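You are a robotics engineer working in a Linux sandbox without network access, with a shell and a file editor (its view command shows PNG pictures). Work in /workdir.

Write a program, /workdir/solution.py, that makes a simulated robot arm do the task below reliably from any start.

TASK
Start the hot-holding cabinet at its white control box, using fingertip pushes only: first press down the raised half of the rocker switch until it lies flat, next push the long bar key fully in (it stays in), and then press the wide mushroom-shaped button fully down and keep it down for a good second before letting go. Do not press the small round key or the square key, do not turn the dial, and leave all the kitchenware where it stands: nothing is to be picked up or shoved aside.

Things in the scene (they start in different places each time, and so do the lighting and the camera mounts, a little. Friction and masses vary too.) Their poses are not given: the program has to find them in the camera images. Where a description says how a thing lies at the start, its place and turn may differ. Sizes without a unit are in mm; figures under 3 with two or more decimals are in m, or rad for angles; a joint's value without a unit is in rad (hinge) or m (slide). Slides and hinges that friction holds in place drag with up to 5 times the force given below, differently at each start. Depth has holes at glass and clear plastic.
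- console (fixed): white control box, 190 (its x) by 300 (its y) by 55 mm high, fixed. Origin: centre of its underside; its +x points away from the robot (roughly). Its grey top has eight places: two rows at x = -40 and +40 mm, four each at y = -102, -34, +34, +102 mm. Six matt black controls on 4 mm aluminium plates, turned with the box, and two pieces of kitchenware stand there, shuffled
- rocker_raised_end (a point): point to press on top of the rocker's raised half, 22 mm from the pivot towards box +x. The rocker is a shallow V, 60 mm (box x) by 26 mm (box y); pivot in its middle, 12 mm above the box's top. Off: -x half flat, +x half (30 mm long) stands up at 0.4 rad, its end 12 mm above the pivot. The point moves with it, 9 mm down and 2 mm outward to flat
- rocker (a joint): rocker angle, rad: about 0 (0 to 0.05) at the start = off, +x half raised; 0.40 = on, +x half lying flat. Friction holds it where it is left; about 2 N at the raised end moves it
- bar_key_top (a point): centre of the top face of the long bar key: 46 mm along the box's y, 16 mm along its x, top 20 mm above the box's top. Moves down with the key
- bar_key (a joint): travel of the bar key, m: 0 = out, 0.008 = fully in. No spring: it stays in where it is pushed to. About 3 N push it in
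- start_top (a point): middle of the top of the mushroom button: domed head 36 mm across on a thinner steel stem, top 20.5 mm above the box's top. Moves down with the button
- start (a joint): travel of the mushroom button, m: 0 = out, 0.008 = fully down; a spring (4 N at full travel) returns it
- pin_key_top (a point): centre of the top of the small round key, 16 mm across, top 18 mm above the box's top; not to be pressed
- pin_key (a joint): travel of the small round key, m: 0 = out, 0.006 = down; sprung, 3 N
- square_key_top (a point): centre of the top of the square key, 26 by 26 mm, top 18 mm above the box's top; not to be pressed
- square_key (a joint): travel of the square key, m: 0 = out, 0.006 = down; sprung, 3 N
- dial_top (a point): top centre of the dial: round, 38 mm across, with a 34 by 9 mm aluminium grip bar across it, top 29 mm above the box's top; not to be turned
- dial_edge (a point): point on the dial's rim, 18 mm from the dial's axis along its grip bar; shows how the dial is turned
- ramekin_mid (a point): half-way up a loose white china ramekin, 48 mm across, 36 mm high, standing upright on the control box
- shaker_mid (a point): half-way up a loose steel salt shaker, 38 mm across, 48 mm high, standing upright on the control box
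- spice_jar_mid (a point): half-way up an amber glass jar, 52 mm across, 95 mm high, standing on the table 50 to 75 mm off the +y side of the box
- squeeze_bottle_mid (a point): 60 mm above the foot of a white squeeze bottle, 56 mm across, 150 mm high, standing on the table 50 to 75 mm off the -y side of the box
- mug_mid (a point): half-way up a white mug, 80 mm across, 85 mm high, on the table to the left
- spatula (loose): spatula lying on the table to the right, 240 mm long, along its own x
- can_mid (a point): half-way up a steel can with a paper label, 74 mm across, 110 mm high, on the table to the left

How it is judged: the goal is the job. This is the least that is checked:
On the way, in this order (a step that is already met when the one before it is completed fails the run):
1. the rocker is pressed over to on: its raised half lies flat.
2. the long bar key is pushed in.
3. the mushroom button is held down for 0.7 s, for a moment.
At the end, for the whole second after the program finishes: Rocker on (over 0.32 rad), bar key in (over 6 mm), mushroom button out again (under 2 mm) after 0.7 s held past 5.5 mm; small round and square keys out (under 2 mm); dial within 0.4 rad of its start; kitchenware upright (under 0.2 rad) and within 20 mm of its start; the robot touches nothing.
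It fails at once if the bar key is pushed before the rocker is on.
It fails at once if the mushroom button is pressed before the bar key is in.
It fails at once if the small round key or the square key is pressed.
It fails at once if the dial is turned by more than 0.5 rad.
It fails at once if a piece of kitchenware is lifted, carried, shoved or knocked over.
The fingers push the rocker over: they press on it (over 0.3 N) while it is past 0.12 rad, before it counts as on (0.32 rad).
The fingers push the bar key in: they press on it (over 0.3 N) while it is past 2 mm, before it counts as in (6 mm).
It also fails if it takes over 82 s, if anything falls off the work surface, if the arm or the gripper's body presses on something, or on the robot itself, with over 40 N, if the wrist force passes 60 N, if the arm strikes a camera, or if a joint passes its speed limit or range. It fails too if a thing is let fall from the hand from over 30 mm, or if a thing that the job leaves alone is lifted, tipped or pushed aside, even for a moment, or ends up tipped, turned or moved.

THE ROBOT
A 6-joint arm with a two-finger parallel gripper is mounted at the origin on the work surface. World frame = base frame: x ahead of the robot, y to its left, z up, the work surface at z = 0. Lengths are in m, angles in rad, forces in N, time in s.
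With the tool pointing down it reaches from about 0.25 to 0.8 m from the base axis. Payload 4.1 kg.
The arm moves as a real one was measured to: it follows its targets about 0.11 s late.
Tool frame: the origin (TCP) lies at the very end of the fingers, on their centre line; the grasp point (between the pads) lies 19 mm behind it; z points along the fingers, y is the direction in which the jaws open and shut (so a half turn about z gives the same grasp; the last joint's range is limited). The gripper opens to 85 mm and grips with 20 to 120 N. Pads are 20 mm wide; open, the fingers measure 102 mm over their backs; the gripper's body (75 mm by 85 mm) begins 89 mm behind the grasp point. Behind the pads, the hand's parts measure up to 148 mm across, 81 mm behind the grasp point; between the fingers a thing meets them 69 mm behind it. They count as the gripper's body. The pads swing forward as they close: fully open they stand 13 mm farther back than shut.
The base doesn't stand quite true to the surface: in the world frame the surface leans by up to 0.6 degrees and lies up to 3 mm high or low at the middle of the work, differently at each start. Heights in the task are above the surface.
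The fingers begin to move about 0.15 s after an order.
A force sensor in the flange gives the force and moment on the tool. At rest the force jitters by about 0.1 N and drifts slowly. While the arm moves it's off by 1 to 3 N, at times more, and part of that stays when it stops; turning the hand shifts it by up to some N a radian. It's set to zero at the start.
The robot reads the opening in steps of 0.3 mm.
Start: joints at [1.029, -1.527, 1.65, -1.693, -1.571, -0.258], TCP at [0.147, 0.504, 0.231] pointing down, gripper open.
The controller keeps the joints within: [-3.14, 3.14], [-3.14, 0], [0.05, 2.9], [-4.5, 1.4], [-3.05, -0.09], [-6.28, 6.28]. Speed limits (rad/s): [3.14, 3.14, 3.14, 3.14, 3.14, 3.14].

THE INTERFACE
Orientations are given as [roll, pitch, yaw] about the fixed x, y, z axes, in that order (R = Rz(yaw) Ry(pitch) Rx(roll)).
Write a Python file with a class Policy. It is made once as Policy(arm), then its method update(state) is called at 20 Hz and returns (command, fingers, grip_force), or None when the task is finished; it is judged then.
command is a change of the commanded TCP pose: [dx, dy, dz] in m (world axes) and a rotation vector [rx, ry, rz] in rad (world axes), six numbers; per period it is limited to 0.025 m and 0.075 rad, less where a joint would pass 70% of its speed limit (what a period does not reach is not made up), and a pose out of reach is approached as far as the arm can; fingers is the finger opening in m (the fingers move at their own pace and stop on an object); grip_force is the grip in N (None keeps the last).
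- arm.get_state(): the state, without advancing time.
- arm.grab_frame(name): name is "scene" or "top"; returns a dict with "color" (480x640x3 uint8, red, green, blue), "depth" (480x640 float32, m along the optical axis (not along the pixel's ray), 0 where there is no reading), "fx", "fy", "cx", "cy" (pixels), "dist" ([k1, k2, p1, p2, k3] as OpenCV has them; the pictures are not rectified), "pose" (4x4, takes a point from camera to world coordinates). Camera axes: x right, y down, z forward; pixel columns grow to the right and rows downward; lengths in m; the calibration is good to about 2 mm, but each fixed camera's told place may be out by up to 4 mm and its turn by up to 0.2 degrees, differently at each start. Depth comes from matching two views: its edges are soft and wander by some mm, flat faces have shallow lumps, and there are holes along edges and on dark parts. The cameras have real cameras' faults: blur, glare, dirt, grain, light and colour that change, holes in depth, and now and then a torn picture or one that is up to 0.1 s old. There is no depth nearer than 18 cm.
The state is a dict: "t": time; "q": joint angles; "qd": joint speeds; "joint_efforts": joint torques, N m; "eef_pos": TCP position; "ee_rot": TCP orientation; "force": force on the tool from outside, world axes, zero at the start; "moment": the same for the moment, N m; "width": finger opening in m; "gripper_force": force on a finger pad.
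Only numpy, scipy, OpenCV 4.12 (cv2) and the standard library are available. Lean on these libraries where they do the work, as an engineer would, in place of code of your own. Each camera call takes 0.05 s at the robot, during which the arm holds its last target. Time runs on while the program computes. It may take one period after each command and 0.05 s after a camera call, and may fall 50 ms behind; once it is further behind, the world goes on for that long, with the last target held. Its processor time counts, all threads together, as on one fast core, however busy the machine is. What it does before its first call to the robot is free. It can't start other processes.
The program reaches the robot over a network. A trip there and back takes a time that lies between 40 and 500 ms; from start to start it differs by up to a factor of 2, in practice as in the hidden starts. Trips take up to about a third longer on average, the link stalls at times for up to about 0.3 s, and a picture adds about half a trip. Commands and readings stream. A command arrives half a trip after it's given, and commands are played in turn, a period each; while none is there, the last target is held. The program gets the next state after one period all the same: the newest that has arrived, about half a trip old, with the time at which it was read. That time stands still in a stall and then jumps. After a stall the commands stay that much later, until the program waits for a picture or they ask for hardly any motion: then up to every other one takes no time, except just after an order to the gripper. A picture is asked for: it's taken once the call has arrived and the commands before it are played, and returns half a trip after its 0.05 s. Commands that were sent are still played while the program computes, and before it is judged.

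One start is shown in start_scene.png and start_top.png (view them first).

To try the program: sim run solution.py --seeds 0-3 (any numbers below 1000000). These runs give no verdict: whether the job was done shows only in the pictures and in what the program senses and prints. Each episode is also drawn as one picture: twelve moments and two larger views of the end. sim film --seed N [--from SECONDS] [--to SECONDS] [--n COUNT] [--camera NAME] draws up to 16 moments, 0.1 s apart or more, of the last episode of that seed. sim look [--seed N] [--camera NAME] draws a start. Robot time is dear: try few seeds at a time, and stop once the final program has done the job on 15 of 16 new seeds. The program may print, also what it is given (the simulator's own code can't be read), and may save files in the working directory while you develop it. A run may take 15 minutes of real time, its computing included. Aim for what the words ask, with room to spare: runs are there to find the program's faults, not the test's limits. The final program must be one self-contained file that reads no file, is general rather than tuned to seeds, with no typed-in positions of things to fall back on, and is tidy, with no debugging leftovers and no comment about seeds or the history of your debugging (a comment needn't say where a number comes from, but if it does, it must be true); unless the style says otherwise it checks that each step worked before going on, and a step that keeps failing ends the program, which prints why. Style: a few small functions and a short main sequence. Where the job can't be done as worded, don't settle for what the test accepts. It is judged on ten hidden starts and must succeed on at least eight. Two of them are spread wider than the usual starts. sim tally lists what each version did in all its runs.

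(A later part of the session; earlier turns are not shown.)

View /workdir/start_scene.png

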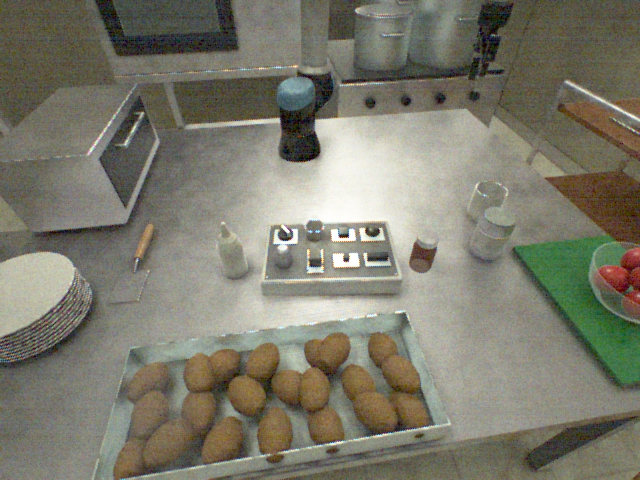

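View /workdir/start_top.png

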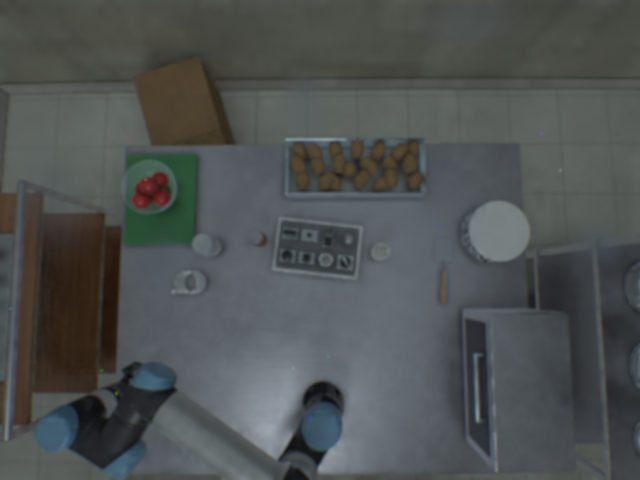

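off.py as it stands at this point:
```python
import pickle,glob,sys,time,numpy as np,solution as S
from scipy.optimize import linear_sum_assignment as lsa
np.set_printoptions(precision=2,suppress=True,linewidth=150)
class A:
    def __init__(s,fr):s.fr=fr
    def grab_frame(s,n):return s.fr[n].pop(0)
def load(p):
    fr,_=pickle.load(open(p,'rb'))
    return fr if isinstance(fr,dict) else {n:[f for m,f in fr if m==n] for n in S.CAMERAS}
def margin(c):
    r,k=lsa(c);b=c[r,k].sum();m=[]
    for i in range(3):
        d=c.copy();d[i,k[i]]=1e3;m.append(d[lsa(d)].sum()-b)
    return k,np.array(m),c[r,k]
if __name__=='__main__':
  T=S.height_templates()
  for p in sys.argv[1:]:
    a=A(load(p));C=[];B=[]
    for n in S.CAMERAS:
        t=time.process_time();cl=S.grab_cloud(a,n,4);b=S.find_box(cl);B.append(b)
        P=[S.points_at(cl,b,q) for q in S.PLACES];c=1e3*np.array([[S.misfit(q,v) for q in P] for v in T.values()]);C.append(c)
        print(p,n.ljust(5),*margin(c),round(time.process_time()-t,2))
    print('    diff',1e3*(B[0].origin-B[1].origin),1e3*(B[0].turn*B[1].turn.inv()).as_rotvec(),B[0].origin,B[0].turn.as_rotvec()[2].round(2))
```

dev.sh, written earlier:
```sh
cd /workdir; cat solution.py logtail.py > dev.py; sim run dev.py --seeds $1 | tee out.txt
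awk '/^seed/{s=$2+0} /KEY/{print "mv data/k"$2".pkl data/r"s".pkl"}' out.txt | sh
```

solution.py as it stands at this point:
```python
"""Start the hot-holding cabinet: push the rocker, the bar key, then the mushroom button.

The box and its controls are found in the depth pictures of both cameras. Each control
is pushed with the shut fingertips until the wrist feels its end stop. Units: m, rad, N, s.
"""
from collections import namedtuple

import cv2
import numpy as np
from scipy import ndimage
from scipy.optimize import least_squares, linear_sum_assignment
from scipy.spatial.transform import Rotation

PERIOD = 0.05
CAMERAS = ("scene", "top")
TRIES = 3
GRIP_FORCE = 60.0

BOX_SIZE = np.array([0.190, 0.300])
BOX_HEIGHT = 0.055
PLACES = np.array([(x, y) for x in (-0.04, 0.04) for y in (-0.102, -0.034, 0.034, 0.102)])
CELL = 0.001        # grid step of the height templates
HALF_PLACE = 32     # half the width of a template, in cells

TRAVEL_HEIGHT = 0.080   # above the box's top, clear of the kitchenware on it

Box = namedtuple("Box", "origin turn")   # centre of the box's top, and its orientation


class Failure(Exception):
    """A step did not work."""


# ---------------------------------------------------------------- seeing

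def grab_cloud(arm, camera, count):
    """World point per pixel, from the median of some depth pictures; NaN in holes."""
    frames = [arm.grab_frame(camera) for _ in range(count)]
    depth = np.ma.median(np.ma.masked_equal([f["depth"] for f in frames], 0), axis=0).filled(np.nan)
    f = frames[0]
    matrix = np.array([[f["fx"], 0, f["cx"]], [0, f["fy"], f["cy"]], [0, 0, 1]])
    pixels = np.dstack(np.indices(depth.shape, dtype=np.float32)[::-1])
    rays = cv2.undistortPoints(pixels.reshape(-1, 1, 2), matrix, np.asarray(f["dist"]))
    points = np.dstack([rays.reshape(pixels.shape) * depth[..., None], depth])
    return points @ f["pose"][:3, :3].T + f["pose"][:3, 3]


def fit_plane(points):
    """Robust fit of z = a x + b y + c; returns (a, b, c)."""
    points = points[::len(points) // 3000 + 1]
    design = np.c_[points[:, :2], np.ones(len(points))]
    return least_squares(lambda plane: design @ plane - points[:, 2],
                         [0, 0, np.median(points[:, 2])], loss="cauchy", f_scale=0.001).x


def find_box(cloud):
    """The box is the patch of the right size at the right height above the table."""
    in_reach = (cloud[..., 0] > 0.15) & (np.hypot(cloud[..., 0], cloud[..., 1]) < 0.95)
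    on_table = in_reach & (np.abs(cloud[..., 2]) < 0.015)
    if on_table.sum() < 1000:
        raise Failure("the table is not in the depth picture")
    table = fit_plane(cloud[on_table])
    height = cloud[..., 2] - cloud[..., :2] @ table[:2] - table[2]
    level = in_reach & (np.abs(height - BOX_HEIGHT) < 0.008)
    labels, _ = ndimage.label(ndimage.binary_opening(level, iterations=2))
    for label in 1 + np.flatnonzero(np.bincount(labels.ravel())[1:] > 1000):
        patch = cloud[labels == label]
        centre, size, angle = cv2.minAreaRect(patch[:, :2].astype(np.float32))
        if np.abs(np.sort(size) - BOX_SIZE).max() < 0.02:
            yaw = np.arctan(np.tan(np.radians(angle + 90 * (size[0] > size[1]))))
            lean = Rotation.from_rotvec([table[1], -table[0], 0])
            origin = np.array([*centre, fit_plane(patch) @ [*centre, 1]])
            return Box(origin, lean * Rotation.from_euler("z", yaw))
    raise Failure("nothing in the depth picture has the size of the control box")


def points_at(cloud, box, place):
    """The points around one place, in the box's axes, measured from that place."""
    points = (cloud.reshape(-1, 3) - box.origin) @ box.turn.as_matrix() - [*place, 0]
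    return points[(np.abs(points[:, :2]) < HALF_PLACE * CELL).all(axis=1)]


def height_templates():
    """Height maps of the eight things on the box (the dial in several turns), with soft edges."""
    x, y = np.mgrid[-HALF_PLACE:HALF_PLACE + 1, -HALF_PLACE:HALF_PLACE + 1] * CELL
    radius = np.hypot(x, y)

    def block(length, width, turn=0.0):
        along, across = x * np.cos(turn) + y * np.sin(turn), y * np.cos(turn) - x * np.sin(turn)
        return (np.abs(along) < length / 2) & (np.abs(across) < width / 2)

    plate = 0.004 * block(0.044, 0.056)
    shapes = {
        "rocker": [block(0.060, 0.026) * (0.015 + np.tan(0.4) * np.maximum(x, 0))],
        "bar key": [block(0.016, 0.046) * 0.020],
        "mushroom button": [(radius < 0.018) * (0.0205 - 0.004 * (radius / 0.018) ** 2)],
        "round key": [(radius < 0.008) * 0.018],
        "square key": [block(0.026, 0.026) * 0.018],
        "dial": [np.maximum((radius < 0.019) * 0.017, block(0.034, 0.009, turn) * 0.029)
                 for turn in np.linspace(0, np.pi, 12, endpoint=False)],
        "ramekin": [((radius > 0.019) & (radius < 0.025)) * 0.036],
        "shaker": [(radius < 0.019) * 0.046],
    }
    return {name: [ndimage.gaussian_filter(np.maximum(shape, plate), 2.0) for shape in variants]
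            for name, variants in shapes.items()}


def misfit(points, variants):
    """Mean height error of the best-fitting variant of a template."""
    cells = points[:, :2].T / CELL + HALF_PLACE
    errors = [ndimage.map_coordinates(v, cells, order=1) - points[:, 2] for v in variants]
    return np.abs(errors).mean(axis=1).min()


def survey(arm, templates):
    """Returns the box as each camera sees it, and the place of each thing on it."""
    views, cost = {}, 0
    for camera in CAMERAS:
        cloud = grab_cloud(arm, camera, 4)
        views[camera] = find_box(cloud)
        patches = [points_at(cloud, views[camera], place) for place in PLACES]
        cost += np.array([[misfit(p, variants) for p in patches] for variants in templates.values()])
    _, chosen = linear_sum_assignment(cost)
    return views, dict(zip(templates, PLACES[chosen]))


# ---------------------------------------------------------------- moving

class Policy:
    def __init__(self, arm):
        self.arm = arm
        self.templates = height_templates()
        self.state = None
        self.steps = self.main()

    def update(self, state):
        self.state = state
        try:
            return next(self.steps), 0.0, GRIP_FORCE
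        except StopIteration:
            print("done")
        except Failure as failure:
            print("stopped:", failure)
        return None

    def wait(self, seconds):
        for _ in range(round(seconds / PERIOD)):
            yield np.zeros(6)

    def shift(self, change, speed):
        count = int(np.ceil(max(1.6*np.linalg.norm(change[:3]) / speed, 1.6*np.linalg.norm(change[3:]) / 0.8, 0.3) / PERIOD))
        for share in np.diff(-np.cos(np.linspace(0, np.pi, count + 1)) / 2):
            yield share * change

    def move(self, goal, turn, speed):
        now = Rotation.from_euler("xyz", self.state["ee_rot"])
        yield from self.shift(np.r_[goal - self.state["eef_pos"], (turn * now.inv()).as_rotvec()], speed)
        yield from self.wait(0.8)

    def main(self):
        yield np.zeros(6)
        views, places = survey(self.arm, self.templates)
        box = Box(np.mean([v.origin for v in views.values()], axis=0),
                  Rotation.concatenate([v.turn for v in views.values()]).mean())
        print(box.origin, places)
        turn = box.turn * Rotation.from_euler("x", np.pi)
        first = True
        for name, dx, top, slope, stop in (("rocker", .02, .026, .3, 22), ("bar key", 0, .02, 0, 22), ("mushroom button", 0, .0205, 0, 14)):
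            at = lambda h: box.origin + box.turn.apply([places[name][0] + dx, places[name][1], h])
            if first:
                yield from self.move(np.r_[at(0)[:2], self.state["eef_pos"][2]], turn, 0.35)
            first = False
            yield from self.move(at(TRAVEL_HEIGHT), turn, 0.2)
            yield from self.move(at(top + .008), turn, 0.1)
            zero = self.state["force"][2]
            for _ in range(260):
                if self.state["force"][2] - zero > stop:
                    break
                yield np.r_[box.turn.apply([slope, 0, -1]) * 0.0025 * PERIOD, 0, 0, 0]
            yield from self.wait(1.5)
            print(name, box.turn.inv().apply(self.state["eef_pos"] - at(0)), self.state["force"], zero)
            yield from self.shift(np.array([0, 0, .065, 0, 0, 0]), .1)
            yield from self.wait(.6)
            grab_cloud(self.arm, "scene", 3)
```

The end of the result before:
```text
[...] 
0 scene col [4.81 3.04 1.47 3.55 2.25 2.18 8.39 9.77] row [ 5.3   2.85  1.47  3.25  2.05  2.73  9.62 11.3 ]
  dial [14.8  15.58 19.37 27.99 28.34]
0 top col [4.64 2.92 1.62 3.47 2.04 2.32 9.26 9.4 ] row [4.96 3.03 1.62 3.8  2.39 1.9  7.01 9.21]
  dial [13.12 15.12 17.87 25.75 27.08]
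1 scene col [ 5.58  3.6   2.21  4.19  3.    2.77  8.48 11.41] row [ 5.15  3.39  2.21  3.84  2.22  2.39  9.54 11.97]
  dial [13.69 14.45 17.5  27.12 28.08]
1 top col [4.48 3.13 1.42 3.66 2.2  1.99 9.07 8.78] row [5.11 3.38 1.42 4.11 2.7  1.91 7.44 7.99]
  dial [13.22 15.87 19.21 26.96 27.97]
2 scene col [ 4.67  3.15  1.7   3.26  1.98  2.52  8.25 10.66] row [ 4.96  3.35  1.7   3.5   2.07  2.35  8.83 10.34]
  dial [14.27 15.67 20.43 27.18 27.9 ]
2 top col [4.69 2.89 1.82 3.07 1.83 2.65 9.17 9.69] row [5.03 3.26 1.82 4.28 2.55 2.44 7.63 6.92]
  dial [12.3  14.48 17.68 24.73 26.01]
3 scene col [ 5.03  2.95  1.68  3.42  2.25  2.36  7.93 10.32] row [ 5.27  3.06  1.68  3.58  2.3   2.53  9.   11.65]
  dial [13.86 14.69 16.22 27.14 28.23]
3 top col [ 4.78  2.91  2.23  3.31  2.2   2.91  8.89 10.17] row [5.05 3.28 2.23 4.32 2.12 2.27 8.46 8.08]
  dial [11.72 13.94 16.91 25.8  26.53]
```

```bash
cd /workdir; cat > solution.py <<'E'
"""Start the hot-holding cabinet: push the rocker, the bar key, then the mushroom button.

The box and its controls are found in the depth pictures of both cameras. Each control is
pushed with the shut fingertips until the wrist feels its end stop, and is then checked
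with the scene camera. Units: m, rad, N, s.
"""
from collections import namedtuple

import cv2
import numpy as np
from scipy import ndimage
from scipy.optimize import least_squares, linear_sum_assignment
from scipy.spatial.transform import Rotation

PERIOD = 0.05
CAMERAS = ("scene", "top")
TRIES = 3
GRIP_FORCE = 60.0

BOX_SIZE = np.array([0.190, 0.300])
BOX_HEIGHT = 0.055
PLATE_HEIGHT = 0.004
PLACES = np.array([(x, y, 0) for x in (-0.04, 0.04) for y in (-0.102, -0.034, 0.034, 0.102)])
CELL = 0.001                # grid step of the height templates
HALF_PLACE = 28             # half the width of a template, in cells
MIN_MARGIN = 0.0005         # by how much the best layout must fit better than its rivals

TRAVEL_SPEED = 0.3
TURN_SPEED = 0.7
TRAVEL_HEIGHT = 0.080       # above the box's top, clear of the kitchenware on it
PUSH_FORCES = (1.0, 3.0, 9.0)           # the push slows down as the force grows:
PUSH_SPEEDS = (0.003, 0.002, 0.001)     # its speed at each of these forces
MAX_LEAD = 0.0012           # commanded travel that the readings may not yet show
ARM_STIFFNESS = 15e3        # N/m, rough: the arm's give under load is not counted as lead
SEEN_TOLERANCE = 0.007      # of the box's height as the cameras give it
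FELT_TOLERANCE = 0.0025     # of the box's height once an end stop has been felt

# The centre of the box's top, and its orientation.
Box = namedtuple("Box", "origin turn")

# In the box's axes, from the control's place: the fingertips go from `start` (just touching)
# to `end` (end stop). `stop_force` is more than its friction or spring can give. Afterwards
# its surface at x = `watch_x` must have changed in height by an amount within `change`.
Control = namedtuple("Control", "name start end stop_force hold watch_x change")
CONTROLS = (
    Control("rocker", start=(0.019, 0, 0.024), end=(0.022, 0, 0.012),
            stop_force=16.0, hold=0.2, watch_x=-0.020, change=(0.005, 0.013)),
    Control("bar key", start=(0, 0, 0.020), end=(0, 0, 0.012),
            stop_force=19.0, hold=0.2, watch_x=0.0, change=(-0.012, -0.005)),
    Control("mushroom button", start=(0, 0, 0.0205), end=(0, 0, 0.0125),
            stop_force=10.0, hold=1.3, watch_x=0.0, change=(-0.003, 0.003)),
)


class Failure(Exception):
    """A step did not work."""


# ---------------------------------------------------------------- seeing

def grab_cloud(arm, camera, count):
    """World point per pixel, from the median of some depth pictures; NaN in holes."""
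    frames = [arm.grab_frame(camera) for _ in range(count)]
    depths = np.ma.masked_equal([frame["depth"] for frame in frames], 0)
    depth = np.ma.median(depths, axis=0).filled(np.nan)
    f = frames[0]
    matrix = np.array([[f["fx"], 0, f["cx"]], [0, f["fy"], f["cy"]], [0, 0, 1]])
    pixels = np.dstack(np.indices(depth.shape, dtype=np.float32)[::-1])
    rays = cv2.undistortPoints(pixels.reshape(-1, 1, 2), matrix, np.asarray(f["dist"]))
    points = np.dstack([rays.reshape(pixels.shape) * depth[..., None], depth])
    return points @ f["pose"][:3, :3].T + f["pose"][:3, 3]


def fit_plane(points):
    """Robust fit of z = a x + b y + c; returns (a, b, c)."""
    points = points[::len(points) // 3000 + 1]
    design = np.c_[points[:, :2], np.ones(len(points))]
    return least_squares(lambda plane: design @ plane - points[:, 2],
                         [0, 0, np.median(points[:, 2])], loss="cauchy", f_scale=0.001).x


def find_box(cloud):
    """The box is the patch of the right size at the right height above the table."""
    in_reach = (cloud[..., 0] > 0.15) & (np.hypot(cloud[..., 0], cloud[..., 1]) < 0.95)
    on_table = in_reach & (np.abs(cloud[..., 2]) < 0.015)
    if on_table.sum() < 1000:
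        raise Failure("the table is not in the depth picture")
    table = fit_plane(cloud[on_table])
    height = cloud[..., 2] - cloud[..., :2] @ table[:2] - table[2]
    level = in_reach & (np.abs(height - BOX_HEIGHT) < 0.008)
    labels, _ = ndimage.label(ndimage.binary_opening(level, iterations=2))
    for label in 1 + np.flatnonzero(np.bincount(labels.ravel())[1:] > 1000):
        patch = cloud[labels == label]
        centre, size, angle = cv2.minAreaRect(patch[:, :2].astype(np.float32))
        if np.abs(np.sort(size) - BOX_SIZE).max() < 0.02:
            yaw = np.arctan(np.tan(np.radians(angle + 90 * (size[0] > size[1]))))
            lean = Rotation.from_rotvec([table[1], -table[0], 0])
            origin = np.array([*centre, fit_plane(patch) @ [*centre, 1]])
            return Box(origin, lean * Rotation.from_euler("z", yaw))
    raise Failure("nothing in the depth picture has the size of the control box")


def points_at(cloud, box, place):
    """The points around one place, below the hovering hand, in box axes from that place."""
    points = (cloud.reshape(-1, 3) - box.origin) @ box.turn.as_matrix() - place
    return points[(np.abs(points) < [HALF_PLACE * CELL, HALF_PLACE * CELL, 0.055]).all(axis=1)]


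def height_templates():
    """Soft-edged height maps of the eight things on the box; the dial in several turns."""
    x, y = np.mgrid[-HALF_PLACE:HALF_PLACE + 1, -HALF_PLACE:HALF_PLACE + 1] * CELL
    radius = np.hypot(x, y)

    def block(length, width, turn=0.0):
        along, across = x * np.cos(turn) + y * np.sin(turn), y * np.cos(turn) - x * np.sin(turn)
        return (np.abs(along) < length / 2) & (np.abs(across) < width / 2)

    shapes = {
        "rocker": [block(0.060, 0.026) * (0.012 + np.tan(0.4) * np.maximum(x, 0))],
        "bar key": [block(0.016, 0.046) * 0.020],
        "mushroom button": [(radius < 0.018) * (0.0205 - 0.004 * (radius / 0.018) ** 2)],
        "round key": [(radius < 0.008) * 0.018],
        "square key": [block(0.026, 0.026) * 0.018],
        "dial": [np.maximum((radius < 0.019) * 0.016, block(0.034, 0.009, turn) * 0.029)
                 for turn in np.linspace(0, np.pi, 12, endpoint=False)],
        "ramekin": [((radius > 0.019) & (radius < 0.025)) * 0.036],
        "shaker": [(radius < 0.019) * 0.046],
    }
    return {name: [ndimage.gaussian_filter(np.maximum(v, PLATE_HEIGHT), 2.0) for v in variants]
            for name, variants in shapes.items()}


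def misfit(points, variants):
    """RMS height error above the plate, for the best variant and small shift of a template."""
    if len(points) < 50:
        raise Failure("a place on the box has too little depth")
    cells = points[:, :2].T / CELL + HALF_PLACE
    shifts = np.mgrid[-4:5:2, -4:5:2].reshape(2, -1, 1)
    heights = [ndimage.map_coordinates(v, cells[:, None] + shifts, order=1, mode="nearest")
               for v in variants]
    return np.sqrt(np.mean((heights - np.maximum(points[:, 2], PLATE_HEIGHT)) ** 2, axis=-1).min())


def assign_places(cost, names):
    """Gives each thing a place of its own; those of the controls to push must be clear-cut."""
    things, chosen = linear_sum_assignment(cost)
    for control in CONTROLS:
        row, rival = names.index(control.name), cost.copy()
        rival[row, chosen[row]] = np.inf
        if rival[linear_sum_assignment(rival)].sum() - cost[things, chosen].sum() < MIN_MARGIN:
            raise Failure(f"cannot tell which thing is the {control.name}")
    return dict(zip(names, PLACES[chosen]))


class Survey:
    """Where the box is, what stands in each of its places, and how it looked untouched."""

    def __init__(self, arm):
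        self.arm = arm
        self.clouds = {camera: grab_cloud(arm, camera, 4) for camera in CAMERAS}
        self.views = {camera: find_box(self.clouds[camera]) for camera in CAMERAS}
        origins, turns = zip(*self.views.values())
        if np.linalg.norm(origins[0] - origins[1]) > 0.025:
            raise Failure("the cameras disagree on where the box is")
        self.box = Box(np.mean(origins, axis=0), Rotation.concatenate(turns).mean())
        self.height_tolerance = SEEN_TOLERANCE
        templates, cost = height_templates(), 0
        for camera in CAMERAS:
            patches = [points_at(self.clouds[camera], self.views[camera], p) for p in PLACES]
            cost += np.array([[misfit(p, t) for p in patches] for t in templates.values()])
        self.places = assign_places(cost, list(templates))

    def locate(self, control, offset):
        """World position of a point given from a control's place."""
        return self.box.origin + self.box.turn.apply(self.places[control.name] + offset)

    def correct_height(self, error):
        """Takes over the box's height from an end stop felt `error` higher than expected."""
        self.box.origin[2] += error
        self.height_tolerance = FELT_TOLERANCE

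    def height_change(self, control):
        """How far the control's watched spot has risen since the survey."""
        heights = []
        for cloud in (self.clouds["scene"], grab_cloud(self.arm, "scene", 3)):
            x, y, z = points_at(cloud, self.views["scene"], self.places[control.name]).T
            spot = z[(np.abs(x - control.watch_x) < 0.005) & (np.abs(y) < 0.010)]
            if len(spot) < 3:
                raise Failure("the camera has no depth on it")
            heights.append(np.percentile(spot, 70))     # soft edges only ever read low
        return heights[1] - heights[0]


# ---------------------------------------------------------------- moving

class Hand:
    """Keeps the commanded pose. Its motions are generators that yield one command a period."""

    def __init__(self, state):
        self.state = state
        self.target = np.array(state["eef_pos"], dtype=float)
        self.turn = Rotation.from_euler("xyz", state["ee_rot"])
        self.tare = 0.0

    def load(self):
        return self.state["force"][2] - self.tare

    def step(self, shift=(0, 0, 0), twist=(0, 0, 0)):
        self.target = self.target + shift
        self.turn = Rotation.from_rotvec(twist) * self.turn
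        return np.concatenate([shift, twist], dtype=float)

    def move(self, goal, turn):
        """Moves smoothly along a straight line and waits until the arm is there."""
        shift, twist = goal - self.target, (turn * self.turn.inv()).as_rotvec()
        duration = 0.5 + max(np.linalg.norm(shift) / TRAVEL_SPEED,
                             np.linalg.norm(twist) / TURN_SPEED)
        for share in np.diff(-np.cos(np.linspace(0, np.pi, round(duration / PERIOD))) / 2):
            yield self.step(share * shift, share * twist)
        for _ in range(round(3.0 / PERIOD)):
            if np.linalg.norm(self.state["eef_pos"] - goal) < 0.001:
                return
            yield self.step()
        raise Failure(f"the arm did not reach {goal.round(3)}")

    def zero_force(self):
        readings = []
        for _ in range(round(0.5 / PERIOD)):
            yield self.step()
            readings.append(self.state["force"][2])
        self.tare = np.median(readings)

    def push(self, limit, stop_force):
        """Creeps down towards `limit` until the load reaches `stop_force`."""
        direction = (limit - self.target) / np.linalg.norm(limit - self.target)
        deadline = self.state["t"] + 30.0
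        while self.load() < stop_force:
            height = self.state["eef_pos"][2]
            if height < limit[2] or self.state["t"] > deadline:
                raise Failure("no end stop was felt")
            lead = height - self.target[2] - max(self.load(), 0) / ARM_STIFFNESS
            speed = np.interp(self.load(), PUSH_FORCES, PUSH_SPEEDS) if lead < MAX_LEAD else 0
            yield self.step(direction * speed * PERIOD)

    def hold(self, duration, least_force):
        until = self.state["t"] + duration
        while self.state["t"] < until:
            if self.load() < least_force:
                raise Failure("the fingers slipped off")
            yield self.step()


# ---------------------------------------------------------------- the job

def look(arm):
    for _ in range(TRIES):
        try:
            return Survey(arm)
        except Failure as failure:
            print(f"survey: {failure}")
    raise Failure("the controls were not found")


def stroke(hand, survey, control, stop_force):
    """Pushes a control to its end stop and holds it; returns the stop's height error."""
    start, end = survey.locate(control, control.start), survey.locate(control, control.end)
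    margin = (end - start) / (start[2] - end[2]) * (survey.height_tolerance + 0.001)
    yield from hand.move(start - margin, hand.turn)
    yield from hand.zero_force()
    yield from hand.push(end + margin, stop_force)
    error = hand.state["eef_pos"][2] - end[2]
    if error > survey.height_tolerance:
        raise Failure(f"it stuck {error * 1000:.1f} mm short of its end stop")
    yield from hand.hold(control.hold, 0.6 * stop_force)
    return error


def operate(hand, survey, control):
    """Pushes one control and checks the result; tries again, a little harder, if need be."""
    above = survey.locate(control, (*control.start[:2], TRAVEL_HEIGHT))
    yield from hand.move(above, hand.turn)
    for attempt in range(TRIES):
        try:
            error = yield from stroke(hand, survey, control, control.stop_force + 4.0 * attempt)
            yield from hand.move(above, hand.turn)
            change = survey.height_change(control)
            if not control.change[0] < change < control.change[1]:
                raise Failure(f"its height changed by an unexpected {change * 1000:+.1f} mm")
        except Failure as failure:
            print(f"{control.name}: {failure}")
            yield from hand.move(above, hand.turn)
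        else:
            print(f"{control.name}: pushed; end stop felt {error * 1000:+.1f} mm from where "
                  f"expected, height changed by {change * 1000:+.1f} mm")
            survey.correct_height(error)
            return
    raise Failure(f"the {control.name} could not be operated in {TRIES} tries")


def start_cabinet(arm, hand):
    yield hand.step()       # the fingers shut while the cameras look
    survey = look(arm)
    over_box = np.array([*survey.box.origin[:2], hand.target[2]])
    yield from hand.move(over_box, survey.box.turn * Rotation.from_euler("x", np.pi))
    if hand.state["width"] > 0.003:
        raise Failure("the fingers did not shut")
    for control in CONTROLS:
        yield from operate(hand, survey, control)


class Policy:
    def __init__(self, arm):
        self.hand = Hand(arm.get_state())
        self.commands = start_cabinet(arm, self.hand)

    def update(self, state):
        self.hand.state = state
        try:
            return next(self.commands), 0.0, GRIP_FORCE
        except StopIteration:
            print("done: the cabinet is started")
        except Failure as failure:
            print(f"gave up: {failure}")
        return None
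E
python3 off.py data/s?.pkl; sh dev.sh 1-4
```

```text
data/s0.pkl scene [6 5 7 4 2 3 1 0] [6.17 5.25 1.7 ] [ 3.77  2.51  2.61  1.41  1.97  2.86 11.47  7.92] 0.8
data/s0.pkl top   [6 5 7 4 2 3 1 0] [7.91 5.73 1.94] [1.72 1.45 1.4  0.85 1.26 2.12 7.5  3.94] 0.65
    diff [-9.46 -2.41  3.96] [ 1.15  3.6  -3.59] [ 0.53 -0.14  0.06] -0.37
data/s1.pkl scene [4 0 1 2 3 5 6 7] [4.6  4.45 1.17] [ 4.66  3.08  3.42  1.66  2.08  2.74 11.67  8.17] 0.83
data/s1.pkl top   [4 0 1 2 3 5 6 7] [7.79 5.87 1.85] [1.9  1.76 1.72 1.03 1.4  1.93 7.83 4.8 ] 0.71
    diff [ 1.3  -8.24 -0.12] [-1.46 -1.86  2.34] [0.49 0.15 0.05] 0.18
data/s2.pkl scene [0 5 7 3 4 6 1 2] [5.08 5.09 1.17] [ 4.75  2.98  2.69  1.47  2.01  2.39 11.82  7.63] 0.78
data/s2.pkl top   [0 5 7 3 4 6 1 2] [7.55 5.74 1.97] [1.65 1.56 2.08 1.25 1.39 2.39 5.9  6.45] 0.67
    diff [-7.    1.8  -5.91] [ 3.96  1.67 19.41] [ 0.53 -0.01  0.05] -0.18
data/s3.pkl scene [4 0 7 6 2 1 3 5] [5.4  4.   1.53] [ 4.1   2.89  3.12  1.22  2.06  2.64 12.49  8.59] 0.8
data/s3.pkl top   [4 0 7 6 2 1 3 5] [7.19 5.37 1.93] [2.01 1.7  1.92 0.97 1.49 2.18 5.16 5.12] 0.68
    diff [-1.88  4.51 -4.83] [ 1.1  -0.63 -4.24] [0.54 0.06 0.05] 0.49
seed 1: ran (44.23 s, 0.53 s of it while the program computed)
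  peaks (forces smoothed over 0.04 s; joint_speed as a share of its limit): {'wrist_N': 26.91, 'joint_speed': 0.25}
  printed:
    rocker: pushed; end stop felt +1.1 mm from where expected, height changed by +8.6 mm
    bar key: pushed; end stop felt -0.1 mm from where expected, height changed by -8.6 mm
    mushroom button: pushed; end stop felt +0.0 mm from where expected, height changed by +0.2 mm
    done: the cabinet is started
    KEY 99196596
seed 2: ran (42.6 s, 0.53 s of it while the program computed)
  peaks (forces smoothed over 0.04 s; joint_speed as a share of its limit): {'wrist_N': 27.3, 'joint_speed': 0.3}
  printed:
    rocker: pushed; end stop felt -2.2 mm from where expected, height changed by +8.3 mm
    bar key: pushed; end stop felt -0.5 mm from where expected, height changed by -8.0 mm
    mushroom button: pushed; end stop felt -0.0 mm from where expected, height changed by -0.1 mm
    done: the cabinet is started
    KEY 87647391
seed 3: ran (42.55 s, 0.61 s of it while the program computed)
  peaks (forces smoothed over 0.04 s; joint_speed as a share of its limit): {'wrist_N': 26.29, 'joint_speed': 0.27}
  printed:
    rocker: pushed; end stop felt -3.0 mm from where expected, height changed by +9.5 mm
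    bar key: pushed; end stop felt -0.2 mm from where expected, height changed by -8.4 mm
    mushroom button: pushed; end stop felt +0.7 mm from where expected, height changed by +0.0 mm
    done: the cabinet is started
    KEY 127182866
seed 4: ran (43.84 s, 0.58 s of it while the program computed)
  peaks (forces smoothed over 0.04 s; joint_speed as a share of its limit): {'wrist_N': 25.64, 'joint_speed': 0.28}
  printed:
    rocker: pushed; end stop felt -1.0 mm from where expected, height changed by +9.5 mm
    bar key: pushed; end stop felt -0.3 mm from where expected, height changed by -8.3 mm
    mushroom button: pushed; end stop felt +0.3 mm from where expected, height changed by -0.0 mm
    done: the cabinet is started
    KEY 96111280
seed 1 drawn, picture: /workdir/pics/film_9_1.png
seed 2 drawn, picture: /workdir/pics/film_9_2.png
seed 3 drawn, picture: /workdir/pics/film_9_3.png
seed 4 drawn, picture: /workdir/pics/film_9_4.png
4 run
```

```bash
cd /workdir; cat > audit.py <<'E'
import pickle,sys,numpy as np,cv2,off,solution as S
rows=[]
for s in sys.argv[1:]:
    fr,L=pickle.load(open(f'data/r{s}.pkl','rb'))
    a=off.A(off.load(f'data/r{s}.pkl'));sv=S.Survey(a)
    t=np.array([x['t'] for x,_ in L]);P=np.array([x['eef_pos'] for x,_ in L]);F=np.array([x['force'] for x,_ in L])
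    Q=sv.box.turn.inv().apply(P-sv.box.origin);im=np.full((330,600,3),255,np.uint8);out=[]
    for f in range(0,31,10):cv2.line(im,(0,300-9*f),(600,300-9*f),(200,)*3)
    for z in range(5,36,5):cv2.line(im,(20*(35-z),0),(20*(35-z),330),(200,)*3)
    for c,col in zip(S.CONTROLS,[(0,0,220),(0,150,0),(220,0,0)]):
        m=(np.linalg.norm(Q[:,:2]-sv.places[c.name][:2]-c.end[:2],axis=1)<.01)&(Q[:,2]<.035)
        f=F[m,2]-np.median(F[m,2][:14]);z=Q[m,2]*1e3
        cv2.polylines(im,[np.c_[20*(35-z),300-9*f].astype(np.int32)],False,col)
        cl=S.grab_cloud(a,'scene',3);v=sv.views['scene'];p=(cl.reshape(-1,3)-v.origin)@v.turn.as_matrix()-sv.places[c.name]-[c.start[0],0,0]
        p=p[(abs(p[:,:2])<.03).all(1)&(p[:,2]>.085)&(p[:,2]<.105)]
        out.append('%s drag %.1f max %.0f tipface(%.0f,%.0f)'%(c.name[:3],np.median(f[(z>z.min()+2.5)&(z<z.min()+7)]),f.max(),*(np.median(p[p[:,0]>np.median(p[:,0]),:2],0)*1e3)))
    print(s,*out,'held %.2f'%np.ptp(t[m][f>6]),sep=' | ')
    cv2.putText(im,s,(5,25),0,.8,(0,0,0));sc=[f for n,f in fr if n=='scene'];f=sc[0];p=np.linalg.inv(f['pose'])@[*sv.box.origin,1]
    u,v=int(p[0]/p[2]*f['fx']+f['cx']),int(p[1]/p[2]*f['fy']+f['cy'])
    rows.append(np.hstack([im]+[cv2.resize(np.mean([x['color'] for x in G],0).astype(np.uint8)[v-60:v+60,u-125:u+125,::-1],(688,330),interpolation=cv2.INTER_CUBIC) for G in (sc[:4],sc[-3:])]))
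cv2.imwrite('v.png',np.vstack(rows))
E
python3 audit.py 1 2 3 4; sim film --seed 2 --from 8 --to 20 --n 4 --camera scene
```

View /workdir/v.png

```text
1 | roc drag 4.6 max 21 tipface(10,0) | bar drag 2.1 max 24 tipface(11,0) | mus drag 2.8 max 18 tipface(11,-0) | held 1.75
2 | roc drag 1.8 max 22 tipface(12,4) | bar drag 2.8 max 23 tipface(12,3) | mus drag 1.9 max 16 tipface(13,1) | held 1.81
3 | roc drag 1.2 max 20 tipface(11,-4) | bar drag 2.1 max 23 tipface(11,-3) | mus drag 2.7 max 15 tipface(8,-6) | held 1.75
4 | roc drag 6.5 max 20 tipface(8,-1) | bar drag 2.5 max 22 tipface(9,2) | mus drag 1.7 max 14 tipface(9,0) | held 1.70
picture: /workdir/pics/part_0_2.png
```

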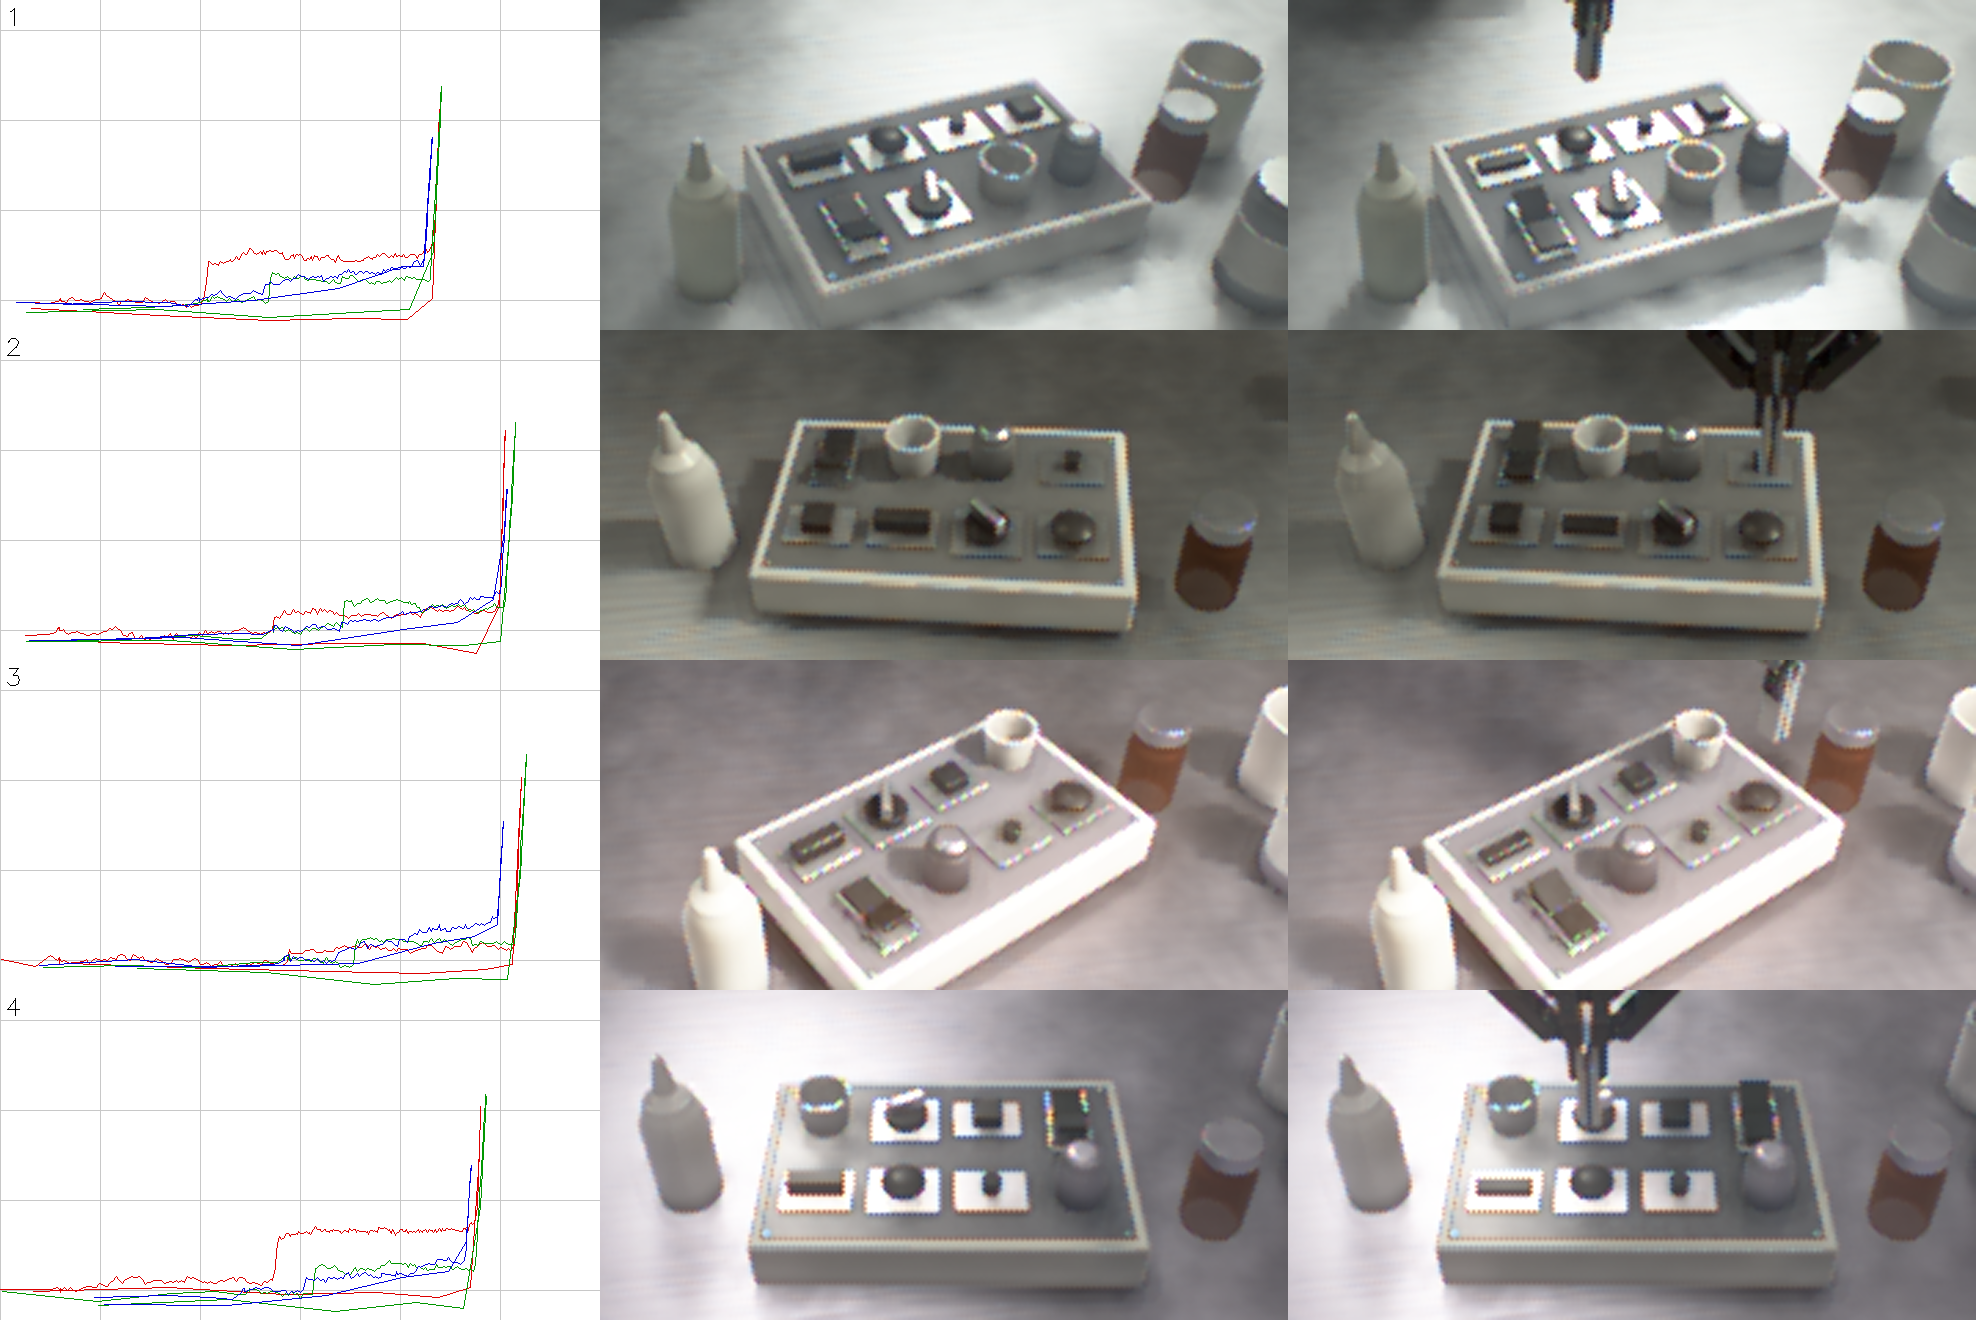

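```bash
cd /workdir; cat > clr.py <<'E'
import numpy as np,off,solution as S
for s in (2,4):
    a=off.A(off.load(f'data/r{s}.pkl'));sv=S.Survey(a);v=sv.views['scene']
    for c in S.CONTROLS: cl=S.grab_cloud(a,'scene',3)
    P=(cl.reshape(-1,3)-v.origin)@v.turn.as_matrix();p=P-sv.places[c.name]-[0,0,.08]
    p=p[(abs(p[:,0])<.045)&(abs(p[:,1])<.09)]
    print('hand half-width',[(h,round(np.ptp(p[abs(p[:,2]-h/1e3)<.003,1])*500)) for h in range(10,120,10)])
for s in (1,2,3,4):
    a=off.A(off.load(f'data/r{s}.pkl'));sv=S.Survey(a);v=sv.views['scene']
    P=(sv.clouds['scene'].reshape(-1,3)-v.origin)@v.turn.as_matrix();b=P[(abs(P[:,0])<.11)&(P[:,1]<-.155)&(P[:,1]>-.27)]
    print('bottle gap from end place, by height over tip',[(h,round(-102-1e3*np.percentile(b[abs(b[:,2]-.012-h/1e3)<.003,1],97))) for h in range(10,81,10)])
E
python3 clr.py
```

View /workdir/pics/part_0_2.png

```text
hand half-width [(10, 7), (20, 12), (30, 11), (40, 14), (50, 26), (60, 37), (70, 39), (80, 39), (90, 66), (100, 65), (110, 60)]
hand half-width [(10, 7), (20, 12), (30, 14), (40, 14), (50, 36), (60, 44), (70, 33), (80, 52), (90, 61), (100, 65), (110, 61)]
bottle gap from end place, by height over tip [(10, 83), (20, 91), (30, 92), (40, 96), (50, 102), (60, 102), (70, 108), (80, 110)]
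bottle gap from end place, by height over tip [(10, 86), (20, 87), (30, 90), (40, 93), (50, 101), (60, 107), (70, 108), (80, 110)]
bottle gap from end place, by height over tip [(10, 79), (20, 81), (30, 84), (40, 88), (50, 95), (60, 98), (70, 102), (80, 105)]
bottle gap from end place, by height over tip [(10, 92), (20, 92), (30, 96), (40, 101), (50, 109), (60, 114), (70, 117), (80, 118)]
```

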